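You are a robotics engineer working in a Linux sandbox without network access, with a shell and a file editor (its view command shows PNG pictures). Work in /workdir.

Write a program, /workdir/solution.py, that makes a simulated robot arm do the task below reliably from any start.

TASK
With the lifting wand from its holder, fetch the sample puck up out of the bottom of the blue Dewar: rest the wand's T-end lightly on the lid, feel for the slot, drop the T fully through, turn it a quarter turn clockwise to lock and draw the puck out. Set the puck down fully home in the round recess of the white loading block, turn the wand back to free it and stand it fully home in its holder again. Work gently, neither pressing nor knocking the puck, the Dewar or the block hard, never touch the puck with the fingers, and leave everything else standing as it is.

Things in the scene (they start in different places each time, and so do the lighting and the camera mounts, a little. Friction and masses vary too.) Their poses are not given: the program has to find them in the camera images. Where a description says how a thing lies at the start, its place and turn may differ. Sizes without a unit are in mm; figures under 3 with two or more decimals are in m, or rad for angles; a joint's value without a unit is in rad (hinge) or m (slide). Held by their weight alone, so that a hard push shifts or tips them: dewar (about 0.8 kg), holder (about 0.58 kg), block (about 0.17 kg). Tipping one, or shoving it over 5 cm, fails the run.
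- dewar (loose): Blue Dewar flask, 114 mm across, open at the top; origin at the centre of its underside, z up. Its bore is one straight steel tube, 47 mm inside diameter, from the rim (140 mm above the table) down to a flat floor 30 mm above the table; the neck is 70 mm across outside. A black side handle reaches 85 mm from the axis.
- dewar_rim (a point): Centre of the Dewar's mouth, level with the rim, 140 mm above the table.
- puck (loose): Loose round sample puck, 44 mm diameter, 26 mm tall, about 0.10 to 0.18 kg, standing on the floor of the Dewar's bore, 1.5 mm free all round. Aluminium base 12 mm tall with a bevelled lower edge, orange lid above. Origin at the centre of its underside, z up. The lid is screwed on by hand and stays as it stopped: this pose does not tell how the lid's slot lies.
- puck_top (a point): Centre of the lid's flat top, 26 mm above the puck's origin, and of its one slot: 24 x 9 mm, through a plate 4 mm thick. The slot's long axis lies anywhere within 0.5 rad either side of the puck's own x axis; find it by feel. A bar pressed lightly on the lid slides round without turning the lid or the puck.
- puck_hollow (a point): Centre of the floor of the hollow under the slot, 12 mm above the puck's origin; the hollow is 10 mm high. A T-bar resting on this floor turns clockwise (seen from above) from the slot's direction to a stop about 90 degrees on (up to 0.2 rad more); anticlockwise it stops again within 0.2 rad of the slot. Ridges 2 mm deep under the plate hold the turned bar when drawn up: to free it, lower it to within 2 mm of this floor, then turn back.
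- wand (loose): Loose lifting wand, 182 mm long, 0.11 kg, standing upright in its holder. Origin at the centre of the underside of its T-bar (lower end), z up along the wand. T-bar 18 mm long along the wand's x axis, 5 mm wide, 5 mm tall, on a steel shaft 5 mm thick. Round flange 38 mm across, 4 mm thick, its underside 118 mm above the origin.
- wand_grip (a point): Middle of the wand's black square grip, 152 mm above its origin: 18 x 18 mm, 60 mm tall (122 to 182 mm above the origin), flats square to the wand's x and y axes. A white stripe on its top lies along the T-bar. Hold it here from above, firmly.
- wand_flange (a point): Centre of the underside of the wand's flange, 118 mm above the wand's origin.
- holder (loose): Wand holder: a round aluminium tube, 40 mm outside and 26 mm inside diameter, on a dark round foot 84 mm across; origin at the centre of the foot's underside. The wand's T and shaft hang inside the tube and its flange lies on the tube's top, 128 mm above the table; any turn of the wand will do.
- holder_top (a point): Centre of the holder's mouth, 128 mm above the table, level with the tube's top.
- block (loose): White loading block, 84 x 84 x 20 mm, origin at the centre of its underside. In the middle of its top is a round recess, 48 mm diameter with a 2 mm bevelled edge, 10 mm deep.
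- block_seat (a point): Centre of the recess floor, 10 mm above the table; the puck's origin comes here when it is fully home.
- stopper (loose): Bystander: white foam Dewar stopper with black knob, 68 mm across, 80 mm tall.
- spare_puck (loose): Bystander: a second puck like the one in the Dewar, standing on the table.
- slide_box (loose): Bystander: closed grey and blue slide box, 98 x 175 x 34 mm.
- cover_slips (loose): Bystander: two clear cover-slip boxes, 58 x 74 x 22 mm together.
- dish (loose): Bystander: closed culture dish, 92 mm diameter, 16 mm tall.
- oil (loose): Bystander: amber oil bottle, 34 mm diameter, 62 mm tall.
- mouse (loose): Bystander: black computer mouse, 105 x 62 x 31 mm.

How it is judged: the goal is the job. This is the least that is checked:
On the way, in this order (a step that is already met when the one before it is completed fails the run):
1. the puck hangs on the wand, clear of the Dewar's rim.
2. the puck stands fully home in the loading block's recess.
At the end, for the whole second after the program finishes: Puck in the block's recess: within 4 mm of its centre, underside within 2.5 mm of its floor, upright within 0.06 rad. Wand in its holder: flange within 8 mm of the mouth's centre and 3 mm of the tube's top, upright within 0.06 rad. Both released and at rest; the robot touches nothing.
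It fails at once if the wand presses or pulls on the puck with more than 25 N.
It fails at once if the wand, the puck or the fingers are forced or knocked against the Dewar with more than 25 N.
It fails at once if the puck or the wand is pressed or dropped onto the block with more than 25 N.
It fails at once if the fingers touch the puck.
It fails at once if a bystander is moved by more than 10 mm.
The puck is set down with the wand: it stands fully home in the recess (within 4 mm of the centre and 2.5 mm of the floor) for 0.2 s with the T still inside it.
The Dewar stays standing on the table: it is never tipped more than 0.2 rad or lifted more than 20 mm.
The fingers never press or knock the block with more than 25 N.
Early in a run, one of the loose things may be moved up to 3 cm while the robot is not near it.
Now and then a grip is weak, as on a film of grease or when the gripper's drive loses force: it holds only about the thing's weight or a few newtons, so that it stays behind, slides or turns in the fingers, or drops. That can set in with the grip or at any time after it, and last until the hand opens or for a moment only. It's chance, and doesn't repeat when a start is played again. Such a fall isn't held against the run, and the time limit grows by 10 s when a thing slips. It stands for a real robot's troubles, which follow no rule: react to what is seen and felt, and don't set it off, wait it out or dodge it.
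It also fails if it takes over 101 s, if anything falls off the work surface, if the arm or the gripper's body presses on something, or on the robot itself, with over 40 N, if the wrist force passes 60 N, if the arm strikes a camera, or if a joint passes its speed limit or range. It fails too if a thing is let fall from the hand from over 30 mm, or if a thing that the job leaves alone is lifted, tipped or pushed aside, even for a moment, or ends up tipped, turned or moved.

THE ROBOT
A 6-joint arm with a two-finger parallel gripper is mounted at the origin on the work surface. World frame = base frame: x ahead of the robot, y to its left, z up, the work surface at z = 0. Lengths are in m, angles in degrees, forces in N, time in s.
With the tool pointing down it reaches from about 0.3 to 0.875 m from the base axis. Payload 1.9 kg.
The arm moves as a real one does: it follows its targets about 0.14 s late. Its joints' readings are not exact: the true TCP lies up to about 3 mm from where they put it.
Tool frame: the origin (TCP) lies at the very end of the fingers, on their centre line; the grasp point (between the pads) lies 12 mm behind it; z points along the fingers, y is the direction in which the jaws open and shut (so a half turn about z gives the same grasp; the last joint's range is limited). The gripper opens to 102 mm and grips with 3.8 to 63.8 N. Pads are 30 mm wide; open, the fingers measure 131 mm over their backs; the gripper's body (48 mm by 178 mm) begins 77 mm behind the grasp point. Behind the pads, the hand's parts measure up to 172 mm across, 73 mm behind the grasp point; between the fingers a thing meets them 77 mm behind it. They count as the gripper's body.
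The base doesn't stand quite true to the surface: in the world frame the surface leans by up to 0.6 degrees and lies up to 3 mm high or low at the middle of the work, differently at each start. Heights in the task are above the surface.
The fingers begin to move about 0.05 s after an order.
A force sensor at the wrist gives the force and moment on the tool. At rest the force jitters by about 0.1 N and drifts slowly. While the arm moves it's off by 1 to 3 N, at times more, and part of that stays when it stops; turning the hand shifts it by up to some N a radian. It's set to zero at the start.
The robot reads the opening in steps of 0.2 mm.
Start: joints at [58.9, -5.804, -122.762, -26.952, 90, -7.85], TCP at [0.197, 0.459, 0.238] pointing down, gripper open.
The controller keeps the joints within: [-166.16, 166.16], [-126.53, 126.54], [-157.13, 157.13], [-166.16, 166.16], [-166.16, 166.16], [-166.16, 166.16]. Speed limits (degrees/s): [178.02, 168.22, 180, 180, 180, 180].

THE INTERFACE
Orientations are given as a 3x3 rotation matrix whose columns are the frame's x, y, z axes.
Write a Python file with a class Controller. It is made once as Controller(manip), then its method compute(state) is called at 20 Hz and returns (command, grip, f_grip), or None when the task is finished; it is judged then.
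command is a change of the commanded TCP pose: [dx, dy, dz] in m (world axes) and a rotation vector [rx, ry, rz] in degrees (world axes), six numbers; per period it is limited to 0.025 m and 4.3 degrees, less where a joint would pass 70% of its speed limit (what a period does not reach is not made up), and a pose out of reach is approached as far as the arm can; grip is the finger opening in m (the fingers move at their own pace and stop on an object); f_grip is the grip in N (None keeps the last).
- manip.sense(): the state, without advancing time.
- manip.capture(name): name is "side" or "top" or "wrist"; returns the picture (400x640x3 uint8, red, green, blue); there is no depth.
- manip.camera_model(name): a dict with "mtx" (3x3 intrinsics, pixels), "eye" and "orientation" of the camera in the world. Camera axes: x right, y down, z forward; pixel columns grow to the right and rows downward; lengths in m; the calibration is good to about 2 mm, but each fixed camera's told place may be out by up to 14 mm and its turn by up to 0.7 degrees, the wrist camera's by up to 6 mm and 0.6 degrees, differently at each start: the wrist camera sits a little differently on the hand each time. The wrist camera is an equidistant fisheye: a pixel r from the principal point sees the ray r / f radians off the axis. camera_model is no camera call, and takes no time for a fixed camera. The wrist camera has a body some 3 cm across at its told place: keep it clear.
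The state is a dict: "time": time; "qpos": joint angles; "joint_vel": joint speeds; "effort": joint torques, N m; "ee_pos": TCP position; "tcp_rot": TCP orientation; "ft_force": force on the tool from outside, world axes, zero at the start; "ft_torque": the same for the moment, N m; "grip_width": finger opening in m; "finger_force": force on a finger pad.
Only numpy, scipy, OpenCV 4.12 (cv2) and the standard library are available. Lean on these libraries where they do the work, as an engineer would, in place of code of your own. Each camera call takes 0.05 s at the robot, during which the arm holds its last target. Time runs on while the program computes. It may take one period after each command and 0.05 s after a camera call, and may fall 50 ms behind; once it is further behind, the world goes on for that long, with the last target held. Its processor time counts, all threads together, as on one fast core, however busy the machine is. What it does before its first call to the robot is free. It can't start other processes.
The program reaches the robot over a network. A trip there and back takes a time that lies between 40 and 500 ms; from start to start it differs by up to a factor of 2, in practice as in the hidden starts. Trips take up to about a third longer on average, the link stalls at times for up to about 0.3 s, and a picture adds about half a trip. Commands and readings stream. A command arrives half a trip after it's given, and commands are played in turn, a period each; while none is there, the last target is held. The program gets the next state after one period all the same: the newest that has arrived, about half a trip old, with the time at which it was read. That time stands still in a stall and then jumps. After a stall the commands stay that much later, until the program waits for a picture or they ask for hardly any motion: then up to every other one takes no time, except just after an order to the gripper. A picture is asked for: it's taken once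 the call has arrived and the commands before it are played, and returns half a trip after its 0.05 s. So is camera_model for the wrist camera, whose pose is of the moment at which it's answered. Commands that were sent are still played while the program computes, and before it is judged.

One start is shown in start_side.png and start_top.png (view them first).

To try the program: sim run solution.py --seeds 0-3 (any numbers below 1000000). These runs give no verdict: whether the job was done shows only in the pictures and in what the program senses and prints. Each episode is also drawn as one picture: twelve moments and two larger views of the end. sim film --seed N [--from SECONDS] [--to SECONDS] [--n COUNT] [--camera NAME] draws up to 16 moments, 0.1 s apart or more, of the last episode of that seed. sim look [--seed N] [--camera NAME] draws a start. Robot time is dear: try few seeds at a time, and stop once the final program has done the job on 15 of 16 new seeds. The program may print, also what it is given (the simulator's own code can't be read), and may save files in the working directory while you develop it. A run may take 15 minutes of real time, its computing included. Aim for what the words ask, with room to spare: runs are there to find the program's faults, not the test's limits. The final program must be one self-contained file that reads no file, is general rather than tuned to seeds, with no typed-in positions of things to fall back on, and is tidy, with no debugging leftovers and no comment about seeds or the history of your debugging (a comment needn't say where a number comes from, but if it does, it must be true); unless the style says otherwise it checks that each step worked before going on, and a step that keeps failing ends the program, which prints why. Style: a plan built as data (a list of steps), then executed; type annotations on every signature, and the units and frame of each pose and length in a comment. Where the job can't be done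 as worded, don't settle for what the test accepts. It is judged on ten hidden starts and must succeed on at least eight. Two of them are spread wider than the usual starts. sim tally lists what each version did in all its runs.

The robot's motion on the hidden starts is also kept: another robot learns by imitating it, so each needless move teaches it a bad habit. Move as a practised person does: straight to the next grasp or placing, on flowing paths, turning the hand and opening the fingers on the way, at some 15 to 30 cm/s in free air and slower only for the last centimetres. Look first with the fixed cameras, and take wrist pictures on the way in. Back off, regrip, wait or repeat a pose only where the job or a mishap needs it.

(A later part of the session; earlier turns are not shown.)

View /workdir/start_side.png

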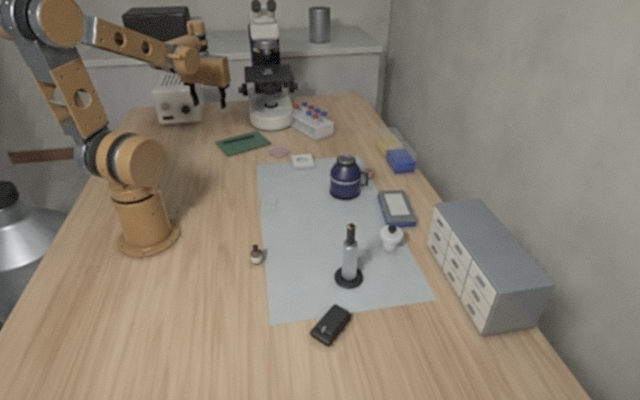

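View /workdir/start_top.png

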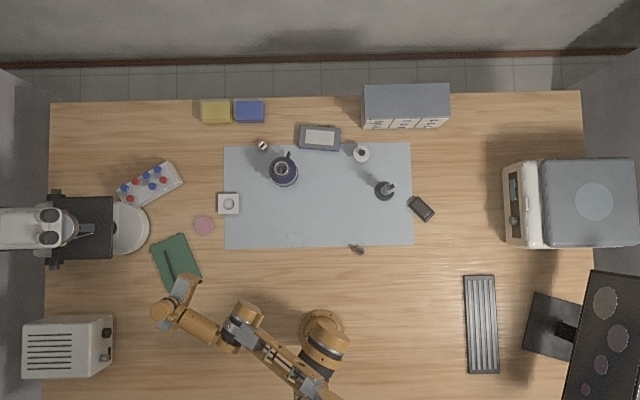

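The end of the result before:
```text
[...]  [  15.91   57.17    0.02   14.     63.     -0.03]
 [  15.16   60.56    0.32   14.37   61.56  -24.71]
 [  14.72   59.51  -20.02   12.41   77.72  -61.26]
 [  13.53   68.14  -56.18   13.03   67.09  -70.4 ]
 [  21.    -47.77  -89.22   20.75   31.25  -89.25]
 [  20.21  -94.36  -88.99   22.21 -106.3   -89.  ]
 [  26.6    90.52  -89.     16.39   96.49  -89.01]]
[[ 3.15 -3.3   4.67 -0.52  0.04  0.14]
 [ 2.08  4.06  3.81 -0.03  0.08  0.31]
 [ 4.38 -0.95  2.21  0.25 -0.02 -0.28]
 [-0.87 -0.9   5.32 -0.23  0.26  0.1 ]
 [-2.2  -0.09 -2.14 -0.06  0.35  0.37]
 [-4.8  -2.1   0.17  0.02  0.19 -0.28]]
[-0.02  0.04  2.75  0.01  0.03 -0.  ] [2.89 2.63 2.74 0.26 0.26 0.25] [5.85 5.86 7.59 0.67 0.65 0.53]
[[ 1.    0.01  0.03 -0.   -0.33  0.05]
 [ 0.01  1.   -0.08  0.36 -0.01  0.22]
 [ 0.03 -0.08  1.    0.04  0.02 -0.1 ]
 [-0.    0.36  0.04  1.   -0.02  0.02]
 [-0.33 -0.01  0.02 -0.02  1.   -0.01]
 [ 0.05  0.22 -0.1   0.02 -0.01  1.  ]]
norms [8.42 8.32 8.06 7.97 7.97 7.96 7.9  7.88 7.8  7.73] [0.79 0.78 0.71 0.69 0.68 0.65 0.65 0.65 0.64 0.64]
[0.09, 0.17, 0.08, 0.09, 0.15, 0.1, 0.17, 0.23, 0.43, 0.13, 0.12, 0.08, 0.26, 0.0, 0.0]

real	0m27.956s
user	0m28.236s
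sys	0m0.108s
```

```bash
cd /workdir; cat dev/fw.py > dev/e2.py; cat >> dev/e2.py <<'E'
class Controller(Base):
    name='e2'
    def run(s):
        s.pic('start')
        P=np.array([.60,.05])
        for yaw in (90,60,30,0,-30,-60,-90,-120):
            yield from s.move([*P,.30],yaw); yield from s.wait(.35); s.pic('A')
        for p,yaw in (([.60,.05,.22],-90),([.60,.05,.38],-60),([.55,.15,.3],-30),([.65,-.05,.3],0),([.55,-.1,.3],0)):
            yield from s.move(p,yaw); yield from s.wait(.35); s.pic('B')
E
sim run dev/e2.py --seeds 0; cat > dev/ba.py <<'E'
import numpy as np, cv2, pickle,sys
from scipy.spatial.transform import Rotation as Rot
from scipy.optimize import least_squares
np.set_printoptions(precision=2,suppress=True,linewidth=170)
P=pickle.load(open(sys.argv[1],'rb'))['pics'][1:]
M,X,e0,R0=pickle.load(open('data/hand.pkl','rb'))
K=P[0][2]['mtx']
sift=cv2.SIFT_create(contrastThreshold=0.015,enable_precise_upscale=True)
mask=np.full((400,640),255,np.uint8); mask[280:]=0; mask[215:,130:255]=0; mask[215:,420:540]=0
F=[sift.detectAndCompute(cv2.cvtColor(p[1],cv2.COLOR_RGB2GRAY),mask) for p in P]
def rays(uv,i,v):
    q=(uv-K[:2,2]-v[7:9])/(K[0,0]+v[6]); r=np.linalg.norm(q,axis=1,keepdims=True); th=r*(1+v[9]*.01*r*r)
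    c=np.c_[np.sin(th)*q/r,np.cos(th)]; st=P[i][3]; Rt=st['tcp_rot']
    return st['ee_pos']+Rt@(e0+v[:3]*1e-3), c@(Rt@Rot.from_rotvec(v[3:6],degrees=True).as_matrix()@R0).T
def epi(i,j,a,b,v):
    e1,r1=rays(a,i,v); e2,r2=rays(b,j,v); t=e2-e1; t/=np.linalg.norm(t)
    n1=np.cross(t,r1); n2=np.cross(t,r2)
    return (n1*r2).sum(1)/np.sqrt((n1**2).sum(1)+(n2**2).sum(1))*350
pairs=[]; v0=np.zeros(10)
for i in range(len(P)):
  for j in range(i+1,len(P)):
    m=[a for a,b in cv2.BFMatcher().knnMatch(F[i][1],F[j][1],k=2) if a.distance<.7*b.distance and F[i][0][a.queryIdx].size<10]
    if len(m)<5: continue
    a=np.array([F[i][0][k.queryIdx].pt for k in m]); b=np.array([F[j][0][k.trainIdx].pt for k in m])
    ok=np.abs(epi(i,j,a,b,v0))<8
    if ok.sum()>3: pairs.append((i,j,a[ok],b[ok]))
for name,pr,sel in (('all',[10]*6+[20,20,20,5],99),('nok',[10]*6+[20,20,20,.001],99),('told',[10]*6+[.001]*4,99),('rot only',[10]*6+[20,20,20,.001],8)):
    r=least_squares(lambda v:np.r_[np.concatenate([epi(*p,v) for p in pairs if p[1]<sel]),v/pr*.3],v0,loss='cauchy',f_scale=.3,x_scale=pr)
    print(name,r.x,len(r.fun),np.median(np.abs(r.fun)),'\n   +-',np.sqrt(np.diag(np.linalg.inv(r.jac.T@r.jac)))*.3)
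print(X[0])
E
python3 dev/ba.py data/e2.pkl
```

```text
seed 0: ran (22.33 s)
  peaks (forces smoothed over 0.04 s; joint_speed as a share of its limit): {'wrist_N': 1.03, 'joint_speed': 0.39}
seed 0 drawn, picture: /workdir/pics/film_4_0.png
1 run
all [ 2.3  -3.97 -1.61 -0.63 -0.38  0.13  5.02  0.98  4.53 -0.11] 1689 0.43143120256927103 
   +- [ 0.18  0.15 10.33  0.09  0.12  0.04  0.74  0.58  0.86  0.12]
nok [ 2.36 -4.02 -1.78 -0.63 -0.37  0.13  5.16  0.94  4.4  -0.  ] 1689 0.431192452736761 
   +- [ 0.17  0.14 10.42  0.09  0.12  0.04  0.71  0.58  0.84  0.  ]
told [ 2.31 -4.25 -2.09 -0.51  0.17  0.14  0.    0.    0.   -0.  ] 1689 0.4489388173018816 
   +- [ 0.21  0.13 10.61  0.01  0.02  0.03  0.    0.    0.    0.  ]
rot only [-0.07 -6.28  0.69 -0.2  -2.73 -1.97 87.28 -4.51 20.   -0.  ] 683 0.4102264441980072 
   +- [ 9.48  9.78 10.06  0.3   1.27  8.08 12.84  2.3  13.35  0.  ]
[ 3.15 -3.3   4.67 -0.52  0.04  0.14]
```

```bash
cd /workdir; python3 - <<'E'
s=open('dev/ba.py').read()
s=s.replace("for name,pr,sel in (","v0[6]=5.2\nfor name,pr,sel in (('f',[10,10,.01,10,10,10]+[.001]*4,99),('frot',[.001,10,.01,10,10,10]+[.001]*4,8),)and (('f',[10,10,.01,10,10,10]+[.001]*4,99),('frot',[.001,10,.01,10,10,10]+[.001]*4,8)) or (").replace("v/pr*.3]","(v-v0)/pr*.3]").replace("v0[6]=5.2","v0[6]=5.2;v0[0]=2.3;v0[2]=1.9")
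open('dev/ba2.py','w').write(s)
s=open('dev/handfit.py').read()
s=s.replace("f=K[0,0];","f=K[0,0]+5.2;").replace("(Mm[12:,:,2].ravel()+.089)*1e3*2","(Mm[12:,:,2].ravel()+.089)*1e3*.1").replace("range(4):\n    O","range(6):\n    O").replace("NS=[6,6,5,3,8,5,5,8,3,5,6,6,24,4,4]","M=M[:13]; NS=[6,6,5,3,8,5,5,8,3,5,6,6,24]").replace("*.15).ravel()","*.3).ravel()")
open('dev/handfit.py','w').write(s)
E
python3 dev/handfit.py; python3 dev/ba2.py data/e2.pkl; python3 dev/ba2.py data/e1.pkl
```

```text
[  68.14   -4.53 -170.83] [-10.75 -10.77  89.52]
[  68.14   -4.52 -170.89] [-10.75 -10.76  89.52]
[  68.15   -4.55 -170.8 ] [-10.76 -10.77  89.52]
[  68.16   -4.53 -170.83] [-10.75 -10.77  89.52]
rms [0.16 0.25 0.29 0.34 0.42] [-3.28  4.67 -1.83  0.74 -0.15  0.21] [3.04 2.39 2.89 0.27 0.32 0.26]
rms [0.05 0.08 0.1  0.12 0.13] [-0.08 -0.02  0.22  0.01  0.01 -0.03] [2.57 2.21 2.6  0.24 0.25 0.24]
rms [0.04 0.07 0.09 0.1  0.1 ] [ 0.04  0.    0.19  0.   -0.02  0.  ] [2.57 2.19 2.6  0.24 0.25 0.24]
rms [0.04 0.06 0.08 0.09 0.09] [ 0.06  0.03  0.27  0.01 -0.03  0.01] [2.56 2.19 2.6  0.24 0.24 0.24]
rms [0.04 0.06 0.08 0.09 0.11] [-0.    0.01  0.17  0.    0.    0.  ] [2.54 2.17 2.59 0.24 0.25 0.24]
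rms [0.04 0.06 0.08 0.08 0.11] [-0.01 -0.01  0.18  0.    0.   -0.01] [2.5  2.11 2.57 0.24 0.25 0.24]
[[ 15.71 -62.21 -69.95  15.57 -64.62 -49.18]
 [ 15.39 -65.11 -49.58  15.54 -56.56 -25.54]
 [ 15.27 -58.13 -25.42  14.95 -58.41  -0.48]
 [ 14.87 -57.17   0.01  14.8  -52.28   0.02]
 [  5.89 -49.53  -0.01 -16.43 -49.51  -0.03]
 [-13.68 -49.36   0.14 -13.12 -49.03 -24.79]
 [-13.89  52.32 -24.68 -14.82  52.91  -0.24]
 [-75.48  54.27  -0.01  85.97  50.3   -0.01]
 [ 14.9   56.68   0.01  14.4   61.29   0.  ]
 [ 14.52  60.42   0.1   14.97  60.03 -24.97]
 [ 15.21  59.35 -27.49  14.82  68.02 -50.38]
 [ 15.26  66.45 -48.63  15.54  63.99 -68.63]
 [ 24.24 -13.31 -96.76  23.98  52.95 -96.34]]
[[ 2.69 -2.84  1.82 -0.38  0.19  0.2 ]
 [ 1.78  3.51  1.08 -0.16  0.17  0.25]
 [ 3.98 -0.81 -0.62  0.27  0.1  -0.25]
 [-0.88 -0.88  2.68 -0.22  0.25  0.08]
 [-1.67 -0.1  -4.42 -0.05  0.14  0.36]
 [-4.13 -1.93 -2.04  0.07 -0.06 -0.27]]
[ 0.   -0.    0.16  0.    0.    0.  ] [2.55 2.14 2.59 0.24 0.24 0.24] [5.08 4.69 5.32 0.69 0.6  0.59]
[[ 1.    0.01 -0.06  0.02  0.12  0.09]
 [ 0.01  1.   -0.05 -0.15  0.02 -0.03]
 [-0.06 -0.05  1.    0.08  0.18 -0.05]
 [ 0.02 -0.15  0.08  1.   -0.01 -0.1 ]
 [ 0.12  0.02  0.18 -0.01  1.    0.03]
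 [ 0.09 -0.03 -0.05 -0.1   0.03  1.  ]]
norms [5.99 5.72 5.66 5.66 5.6  5.58 5.51 5.51 5.5  5.47] [0.74 0.64 0.64 0.63 0.62 0.62 0.61 0.6  0.6  0.58]
[0.05, 0.07, 0.07, 0.06, 0.08, 0.09, 0.14, 0.0, 0.11, 0.06, 0.08, 0.05, 0.02]
f [ 3.41 -4.2   1.9  -0.51  0.23  0.22  5.2   0.    0.    0.  ] 1689 0.4444952776144062 
   +- [0.23 0.16 0.01 0.02 0.03 0.03 0.   0.   0.   0.  ]
frot [ 2.3  -2.11  1.9  -0.51 -0.02  1.59  5.2   0.   -0.   -0.  ] 683 0.42617129504107254 
   +- [0.   7.92 0.01 0.02 0.09 6.41 0.   0.   0.   0.  ]
[ 2.69 -2.84  1.82 -0.38  0.19  0.2 ]
f [ 4.71 -4.08  1.9  -0.51  0.13  0.41  5.2  -0.    0.    0.  ] 594 0.2208865333222127 
   +- [0.48 0.22 0.01 0.02 0.06 0.06 0.   0.   0.   0.  ]
frot [ 2.3  -3.64  1.9  -0.47  0.41  0.47  5.2   0.    0.    0.  ] 295 0.2636762180588079 
   +- [0.   0.24 0.01 0.03 0.04 0.06 0.   0.   0.   0.  ]
[ 2.69 -2.84  1.82 -0.38  0.19  0.2 ]
```

```bash
cd /workdir; cat > dev/vis.py <<'E'
import numpy as np, cv2, pickle, time
from scipy.spatial.transform import Rotation as Rot
from scipy.optimize import least_squares
from scipy.ndimage import map_coordinates
FOCAL_GAIN=1.015
HAND=np.array([
 [15.7,-63.3,-70.0,15.6,-65.7,-49.2],[15.4,-66.2,-49.6,15.5,-57.7,-25.5],[15.3,-59.2,-25.4,15.0,-59.5,-0.5],[14.9,-58.3,0,14.8,-53.4,0],
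 [13,-50.6,0,-13,-50.6,0],[-13.7,-50.5,0.1,-13.1,-50.1,-24.8],[-13.9,51.2,-24.7,-14.8,51.8,-0.2],[14.9,55.6,0,14.4,60.2,0],
 [14.5,59.3,0.1,15.0,58.9,-25.0],[15.2,58.3,-27.5,14.8,66.9,-50.4],[15.3,65.4,-48.6,15.5,62.9,-68.6],
 [24.35,-45,-96.95,24.27,-15,-96.76],[24.27,-15,-96.76,24.13,15,-96.57],[24.13,15,-96.57,24.01,45,-96.38]]).reshape(-1,2,3)*1e-3
class View:
    def __init__(s,img,mtx,eye,R):
        s.img=img; s.g=cv2.GaussianBlur(img.astype(np.float32).mean(2),(0,0),.8); s.f=mtx[0,0]*FOCAL_GAIN; s.c=mtx[:2,2]; s.eye=eye; s.R=R
    def proj(s,P):
        c=(P-s.eye)@s.R; r=np.hypot(c[...,0],c[...,1])+1e-12
        return s.c+s.f*(np.arctan2(r,c[...,2])/r)[...,None]*c[...,:2]
    def ortho(s,c,half,cell,im=None):
        g=np.arange(-round(half/cell),round(half/cell)+1)*cell; X,Y=np.meshgrid(g,g,indexing='ij'); P=np.stack([X,Y,0*X],-1)+c
        return cv2.remap(s.g if im is None else im,s.proj(P).astype(np.float32),None,cv2.INTER_LINEAR,borderMode=cv2.BORDER_REPLICATE),P
def segs(S,n):
    u=np.linspace(.2,.8,n)[None,:,None]; T=S[:,1:]-S[:,:1]
    return (S[:,:1]+T*u).reshape(-1,3),np.repeat(T/np.linalg.norm(T,axis=2,keepdims=True),n,1).reshape(-1,3)
def search(g,uv,n,R,mode):
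    s=np.arange(-R-1,R+1.01,.5); Q=uv[:,None]+n[:,None]*s[None,:,None]
    v=map_coordinates(g,[Q[...,1],Q[...,0]],order=1,mode='nearest'); G=v[:,2:]-v[:,:-2]; s=s[1:-1]
    if mode=='abs': G=np.abs(G)
    if mode=='ridge': G=v[:,1:-1]
    k=G[:,1:-1].argmax(1)+1; i=np.arange(len(k)); a,b,c=G[i,k-1],G[i,k],G[i,k+1]
    o=s[k]+.5*np.clip(.5*(a-c)/np.minimum(a-2*b+c,-1e-6),-1,1)
    return uv+n*o[:,None],b
def fit(v,model,x0,sig,Rs,mode='signed',thr=1.5):
    x0=np.array(x0,float); sig=np.array(sig); u=np.zeros(len(x0))
    for R in Rs:
        P,T=model(x0+u*sig); uv=v.proj(P); t=v.proj(P+T*1e-4)-uv; t/=np.linalg.norm(t,axis=1,keepdims=True); n=np.c_[t[:,1],-t[:,0]]
        q,b=search(v.g,uv,n,R,mode); w=b>thr
        r=least_squares(lambda u:np.r_[w*((v.proj(model(x0+u*sig)[0])-q)*n).sum(1),u*.3],u,loss='soft_l1' if R>3 else 'cauchy',f_scale=.4,ftol=1e-3); u=r.x
    v.dbg=getattr(v,'dbg',[])+[(v.proj(model(x0+u*sig)[0]),q[w])]
    return x0+u*sig,np.mean(w&(np.abs(r.fun[:len(w)])<.7))
def mount(img,cm,st):
    Rt=st['tcp_rot']; e=Rt.T@(cm['eye']-st['ee_pos']); R=Rt.T@cm['orientation']; v=View(img,cm['mtx'],e,R); P,T=segs(HAND,6)
    def model(x):
        Q=Rot.from_rotvec(x[3:],degrees=True).as_matrix(); return (P-e-x[:3])@Q+e,T@Q
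    x,q=fit(v,model,np.zeros(6),[.003]*3+[.3]*3,(22,10,4,2),thr=3)
    return e+x[:3],Rot.from_rotvec(x[3:],degrees=True).as_matrix()@R,x,q
def circle(c,r,n=48,sign=1):
    a=np.linspace(0,2*np.pi,n,endpoint=False); return np.c_[np.cos(a),np.sin(a),0*a]*r+c,-sign*np.c_[-np.sin(a),np.cos(a),0*a]
def rect(c,l,w,a,n=8,sign=1):
    V=np.array([[1,1,0],[1,-1,0],[-1,-1,0],[-1,1,0]])*[l/2,w/2,0]@Rot.from_euler('z',a,degrees=True).as_matrix().T+c
    P,T=segs(np.stack([V,np.roll(V,-1,0)],1),n); return P,T*sign
def scan(v,c,half,cell,shapes,size,gap,cap=.25,mode='signed'):
    o,P=v.ortho(c,half+size,cell); o=np.log(o+8); m=round(size/cell); n=o.shape[0]-2*m; best=(-9,)
    gx=cv2.Sobel(cv2.GaussianBlur(o,(0,0),gap/cell),-1,0,1,ksize=1)/2/cell*gap*2.5; gy=cv2.Sobel(cv2.GaussianBlur(o,(0,0),gap/cell),-1,1,0,ksize=1)/2/cell*gap*2.5
    for k,(Q,T) in enumerate(shapes):
        S=np.zeros((n,n),np.float32)
        for q,t in zip(np.rint(Q[:,:2]/cell).astype(int)+m,T):
            w=np.s_[q[0]:q[0]+n,q[1]:q[1]+n]; d=-t[1]*gx[w]+t[0]*gy[w]
            S+=np.clip(np.abs(d) if mode=='abs' else d,-cap,cap)
        i=np.unravel_index(S.argmax(),S.shape)
        if S[i]/len(Q)/cap>best[0]: best=(S[i]/len(Q)/cap,P[i[0]+m,i[1]+m],k)
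    return best
O=np.zeros(3)
def foot(v,xy):
    s,c,_=scan(v,np.r_[xy,.008],.07,.002,[circle(O,.042)],.046,.002)
    x,q=fit(v,lambda x:circle(x,.042),c,[.005,.005,.004],(3,2)); return x,s,q
def griptop(v,xy):
    A=np.arange(0,90,6); s,c,k=scan(v,np.r_[xy,.192],.012,.0007,[rect(O,.018,.018,a,4) for a in A],.014,.0007)
    x,q=fit(v,lambda x:rect(x[:3],x[4],x[4],x[3]),np.r_[c,A[k],.018],[.003,.003,1e-6,5,.001],(2,2)); return x,s,q
def rim(v,xy):
    s,c,_=scan(v,np.r_[xy,.14],.07,.001,[[np.vstack(z) for z in zip(circle(O,.0235),circle(O,.028,sign=-1))]],.03,.001)
    x,q=fit(v,lambda x:circle(x[:3],x[3]),np.r_[c,.0255],[.003,.003,1e-6,.002],(3,2),'ridge'); return x,s,q
def slot(v,xy):
    A=np.arange(0,180,7.5); s,c,k=scan(v,np.r_[xy,.056],.006,.0007,[rect(O,.024,.009,a,4) for a in A],.014,.0008,cap=.4)
    x,q=fit(v,lambda x:rect(x[:3],x[4],x[5],x[3]),np.r_[c,A[k],.024,.009],[.003,.003,1e-6,5,.001,.001],(2,2),thr=1); return x,s,q
def block(v,xy):
    A=np.arange(0,90,4); s,c,k=scan(v,np.r_[xy,.02],.06,.002,[rect(O,.084,.084,a,6,-1) for a in A],.062,.002,cap=.1)
    x,q=fit(v,lambda x:rect(x[:3],.084,.084,x[3],12,-1),np.r_[c,A[k]],[.003,.003,.005,5],(3,2)); return x,s,q
def show(v,c,r=65,k=4):
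    u=np.rint(v.proj(c)).astype(int); u=np.clip(u,r,[640-r,400-r])
    im=cv2.resize(((v.img[u[1]-r:u[1]+r,u[0]-r:u[0]+r,::-1]/255.)**.6*255).astype(np.uint8),None,fx=k,fy=k,interpolation=cv2.INTER_CUBIC)
    for a,b in getattr(v,'dbg',[]):
        for P,col in((b,(0,0,255)),(a,(0,255,0))):
            for p in P: cv2.circle(im,tuple(np.rint((p-u+r+.5)*k-.5).astype(int).tolist()),1,col,-1)
    return im
def tile(I,n,name='dev/m.png'):
    I=list(I)+[I[0]*0]*(-len(I)%n); cv2.imwrite(name,np.vstack([np.hstack(I[i:i+n]) for i in range(0,len(I),n)]))
E
cat > dev/t1.py <<'E'
import sys; sys.path.insert(0,'dev')
from vis import *
np.set_printoptions(precision=2,suppress=True,linewidth=170)
P=pickle.load(open('data/e1.pkl','rb'))['pics']
t=time.time(); e,R,x,q=mount(*P[0][1:4]); print(x*[1e3,1e3,1e3,1,1,1],q,time.time()-t)
I=[]
def pr(n,r): print(n,np.r_[r[0][:3]*1e3,[a if abs(a)>.1 else a*1e3 for a in r[0][3:]]],'%.2f %.2f'%r[1:]); return r[0]
for tag,im,cm,st,_,_ in P[1:-1]:
    v=View(im,cm['mtx'],st['ee_pos']+st['tcp_rot']@e,st['tcp_rot']@R); t=time.time()
    if tag=='H': c=pr('foot',foot(v,[.6,.26])); pr('   top',griptop(v,c[:2])); c=c+[0,0,.1]
    if tag=='B': c=pr('blk',block(v,[.52,.09]))
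    if tag=='D': c=pr('rim',rim(v,[.52,-.3])); pr('   slot',slot(v,c[:2]))
    I.append(show(v,c[:3]))
tile(I,3)
E
python3 dev/t1.py
```

View /workdir/dev/m.png

```text
[ 2.85 -3.96  1.81 -0.39  0.13  0.19] 0.9285714285714286 0.03187918663024902
foot [592.71 247.11  -5.84] 0.82 0.75
   top [595.67 246.7  192.    76.69  16.78] 1.00 0.88
foot [592.82 246.89  -3.09] 0.83 0.73
   top [595.75 246.41 192.    77.36  17.13] 1.00 0.88
foot [595.49 249.47  -0.11] 0.79 0.73
   top [596.31 246.48 192.    77.87  17.14] 1.00 0.94
foot [595.9  245.15  -0.98] 0.84 0.75
   top [595.97 245.85 192.    77.11  17.19] 0.99 0.91
blk [502.8   68.32  16.56  67.53] 1.00 1.00
blk [503.32  68.07  18.04  67.56] 1.00 1.00
rim [ 523.45 -306.33  140.     25.24] 0.92 0.98
   slot [ 522.35 -304.03   56.    156.98   21.91    6.84] 0.83 0.97
rim [ 524.17 -305.85  140.     25.32] 0.96 0.85
   slot [ 523.8  -304.48   56.    158.27   22.72    6.86] 0.88 1.00
rim [ 522.91 -306.75  140.     25.3 ] 0.99 1.00
   slot [ 522.09 -304.68   56.    155.98   21.81    6.47] 0.74 0.94
```

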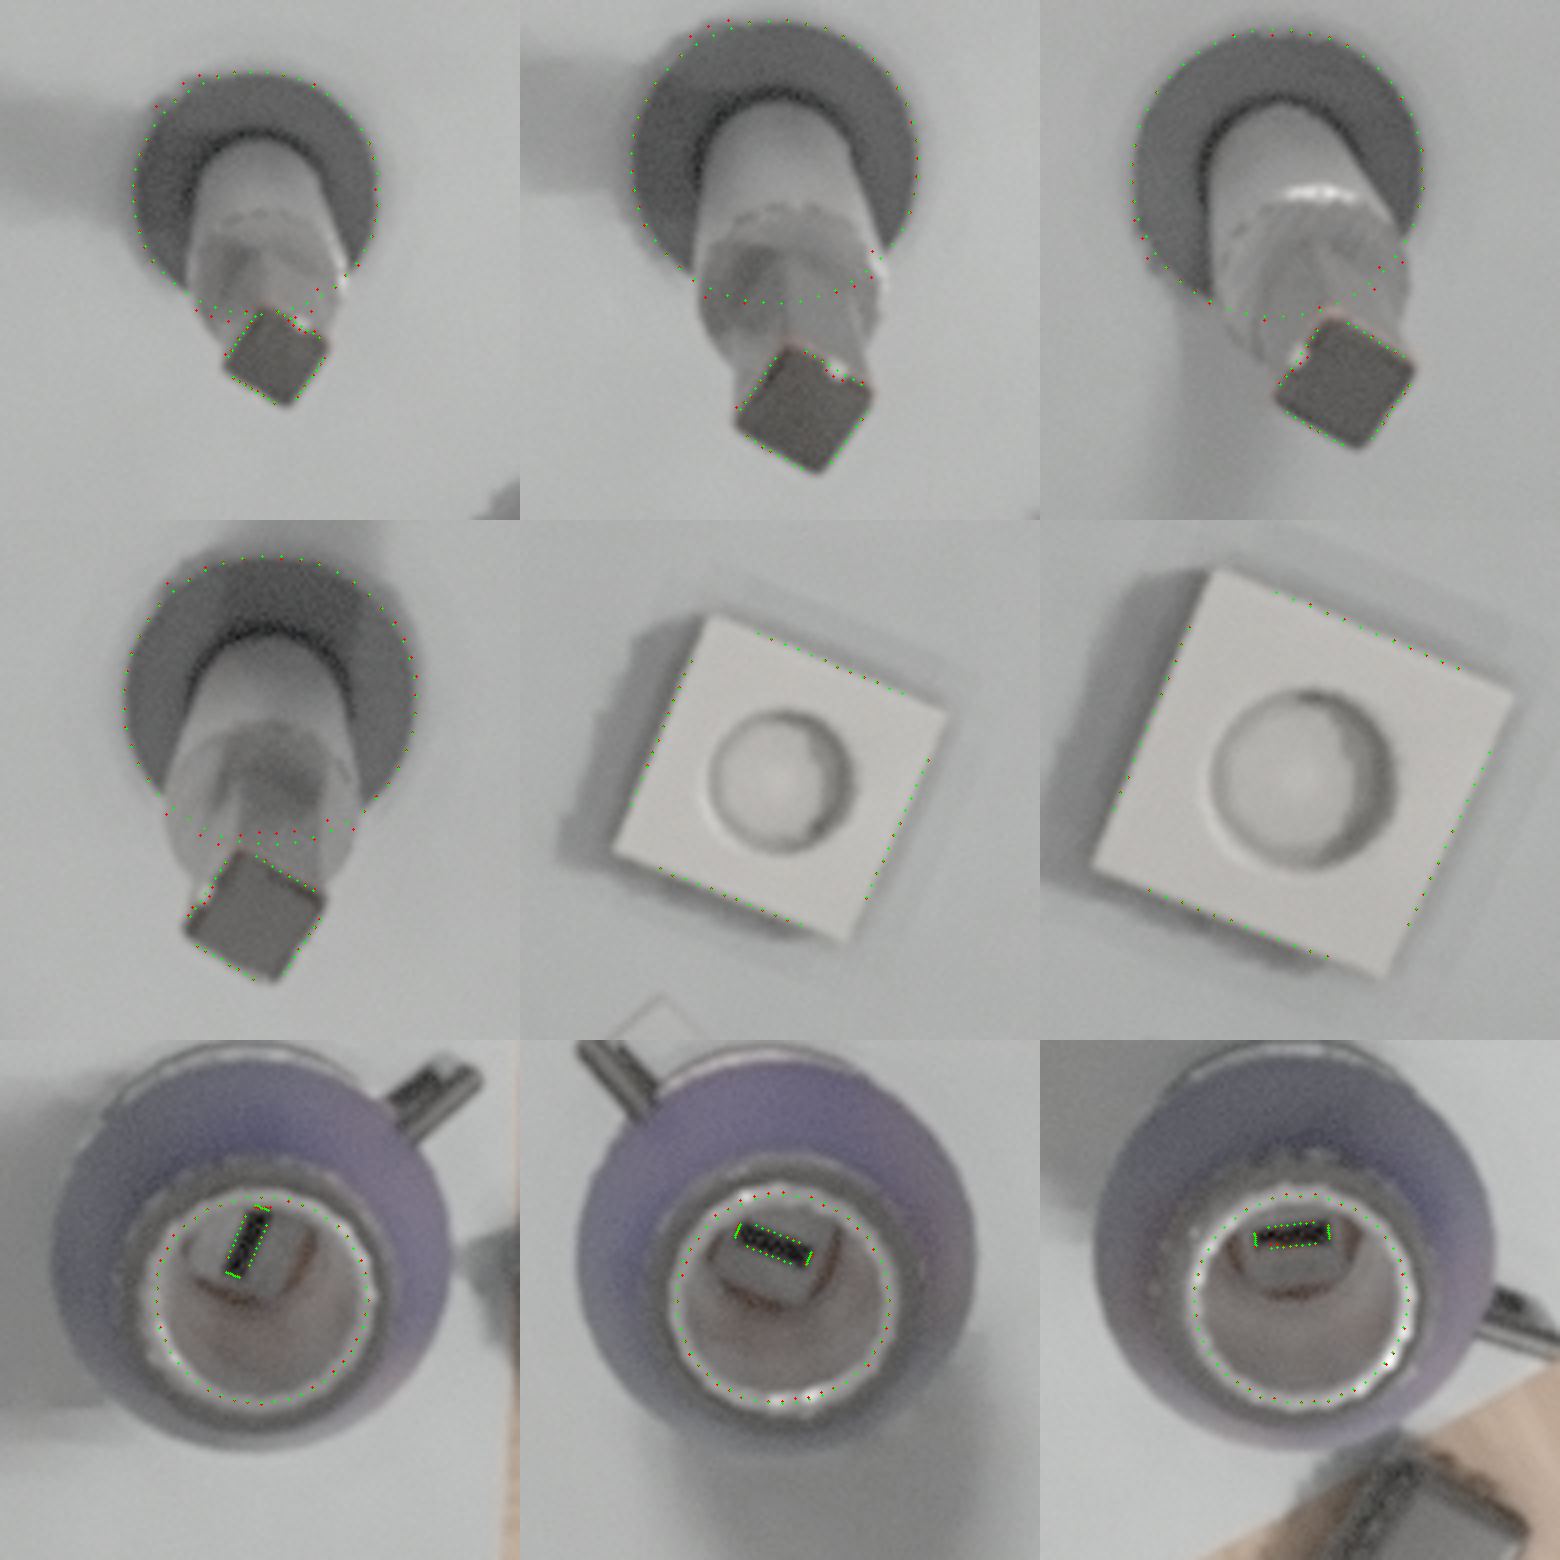

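```bash
cd /workdir; cat dev/fw.py > dev/e3.py; cat >> dev/e3.py <<'E'
class Controller(Base):
    name='e3'
    def F(s): return s.st['ft_force'][2]
    def touch(s,v,lim,zmin):
        yield from s.wait(.4); f0=s.f0=s.F() if s.f0 is None else s.f0
        while s.F()-f0<lim and s.p[2]>zmin:
            s.p=s.p-[0,0,v/20]; yield
        print('touch',s.st['time'],s.p[2],s.st['ee_pos'][2],s.F()-f0)
    def run(s):
        s.f0=None
        H=np.array([.5957,.2460]);D=np.array([.5226,-.3048])
        s.pic('start'); s.grip=.05; s.f=50
        yield from s.move([*H,.25],-13); yield from s.move([*H,.15],-13); yield from s.wait(.2); s.grip=0; yield from s.wait(1); s.pic('grasp')
        yield from s.move([*H,.305],-13); yield from s.wait(.3); s.pic('lift')
        yield from s.move([*(D+[0,.12]),.305],10); yield from s.wait(.3); s.pic('D')
        yield from s.move([*D,.305],10); yield from s.wait(.3); s.pic('D')
        yield from s.move([*D,.205],15)
        yield from s.touch(.004,2.5,.18); yield from s.wait(1); s.pic('lid')
        print('rest',s.F()-s.f0)
        y=15
        while y>-60 and (s.F()-s.f0>1):
            y-=.6; s.R=down(y); yield
        print('drop',y,s.st['time'])
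        yield from s.wait(1)
        yield from s.touch(.004,2.,.17); yield from s.wait(.6)
        s.p=s.p+[0,0,.001]; yield from s.wait(.4)
        y1=y-125
        while y>y1:
            y-=1.5; s.R=down(y); yield
        yield from s.wait(.5); s.pic('locked')
        p=s.p.copy()
        yield from s.move(p+[0,0,.012],y,.015);yield from s.wait(.5)
        yield from s.move([*D,.32],y,.1);yield from s.wait(.5); s.pic('out')
        B=np.array([.5033,.0681])
        yield from s.move([*B,.32],y+90);yield from s.wait(.3); s.pic('B')
        yield from s.move([*B,.21],y+90);yield from s.wait(.3); s.pic('B')
        yield from s.move([*B,.185],y+90); s.f0=None
        yield from s.touch(.006,5.,.15); yield from s.wait(.6); s.pic('seated')
        s.p=s.p+[0,0,.001]; yield from s.wait(.4)
        y+=90; y1=y+125
        while y<y1:
            y+=1.5; s.R=down(y); yield
        yield from s.wait(.5); s.pic('unlocked')
        yield from s.move(s.p+[0,0,.03],y,.03);yield from s.wait(.5); s.pic('free')
        yield from s.move([*B,.305],y); yield from s.move([*H,.305],10);yield from s.wait(.3); s.pic('H')
E
sim run dev/e3.py --seeds 0; cat > dev/plot.py <<'E'
import pickle,sys,numpy as np,cv2
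def plot(log,t0,t1,name='dev/p.png'):
    L=[l for l in log if t0<=l[0]['time']<=t1]; t=np.array([l[0]['time'] for l in L])
    yaw=lambda R:np.degrees(np.arctan2(R[1,0],R[0,0]))
    F=np.array([l[0]['ft_force'] for l in L]); M=np.array([l[0]['ft_torque'] for l in L])
    rows=[('z mm (cmd,ee)',[[l[1][2]*1e3 for l in L],[l[0]['ee_pos'][2]*1e3 for l in L]]),('ee-cmd mm',np.clip(np.array([l[0]['ee_pos']-l[1] for l in L]).T*1e3,-3,3)),('yaw',[[yaw(l[2]) for l in L],[yaw(l[0]['tcp_rot']) for l in L]]),('Fz',[F[:,2]]),('Fxy',F[:,:2].T),('Mz',[M[:,2]]),('Mxy',M[:,:2].T),('finger F / width',[[l[0]['finger_force'] for l in L],[l[0]['grip_width']*1e3 for l in L]])]
    W,H=1600,170; im=np.full((H*len(rows),W+70,3),255,np.uint8)
    for i,(n,Y) in enumerate(rows):
        Y=np.array(Y,float); lo,hi=Y.min(),Y.max()+1e-6
        for tt in np.arange(np.ceil(t[0]),t[-1],1 if t[-1]-t[0]<35 else 2):
            x=int(60+(tt-t[0])/(t[-1]-t[0])*W); cv2.line(im,(x,i*H),(x,i*H+H),(225,)*3); cv2.putText(im,'%d'%tt,(x,i*H+H-3),0,.35,(90,)*3)
        for u in np.linspace(0,1,5):
            y=int(i*H+H-15-u*(H-30)); cv2.line(im,(60,y),(W+60,y),(225,)*3); cv2.putText(im,'%.3f'%(lo+u*(hi-lo)) if hi-lo<1 else '%.1f'%(lo+u*(hi-lo)),(0,y+4),0,.42,(0,0,0))
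        for y,c in zip(Y,[(0,0,220),(0,150,0),(220,0,0)]):
            cv2.polylines(im,[np.c_[60+(t-t[0])/(t[-1]-t[0])*W,i*H+H-15-(y-lo)/(hi-lo)*(H-30)].astype(np.int32)],False,c,1,cv2.LINE_AA)
        cv2.putText(im,n,(70,i*H+14),0,.5,(0,0,0))
    cv2.imwrite(name,im)
if __name__=='__main__': plot(pickle.load(open(sys.argv[1],'rb'))['log'],float(sys.argv[2]),float(sys.argv[3]),*sys.argv[4:])
E
python3 dev/plot.py data/e3.pkl 0 100;  python3 -c "
import pickle,cv2,numpy as np,sys
sys.path.insert(0,'dev'); from vis import tile
d=pickle.load(open('data/e3.pkl','rb'))
print([(p[0],p[3]['time']) for p in d['pics']])
tile([cv2.resize(((p[1][120:320,230:430,::-1]/255.)**.7*255).astype(np.uint8),None,fx=2.3,fy=2.3,interpolation=cv2.INTER_CUBIC) for p in d['pics'][1:]],4)"
```

View /workdir/dev/m.png

View /workdir/dev/p.png

```text
seed 0: ran (55.54 s)
  peaks (forces smoothed over 0.04 s; joint_speed as a share of its limit): {'wrist_N': 12.81, 'joint_speed': 0.5}
  printed:
    touch 15.45 0.19239999999999963 0.19434983865705843 3.4344604662915015
    rest 6.963553679522624
    drop -5.399999999999993 18.475
    touch 23.2667 0.17879999999999924 0.18049479103122767 2.2159666959415834
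    touch 42.7833 0.16010000000000044 0.16258107561386556 6.805771766296349
seed 0 drawn, picture: /workdir/pics/film_5_0.png
1 run
[('start', 0.2417), ('grasp', 5.1167), ('lift', 6.65), ('D', 9.9167), ('D', 11.25), ('lid', 16.775), ('locked', 29.2667), ('out', 33.775), ('B', 36.6083), ('B', 37.8917), ('seated', 43.6667), ('unlocked', 49.0417), ('free', 51.4167), ('H', 54.2)]
```

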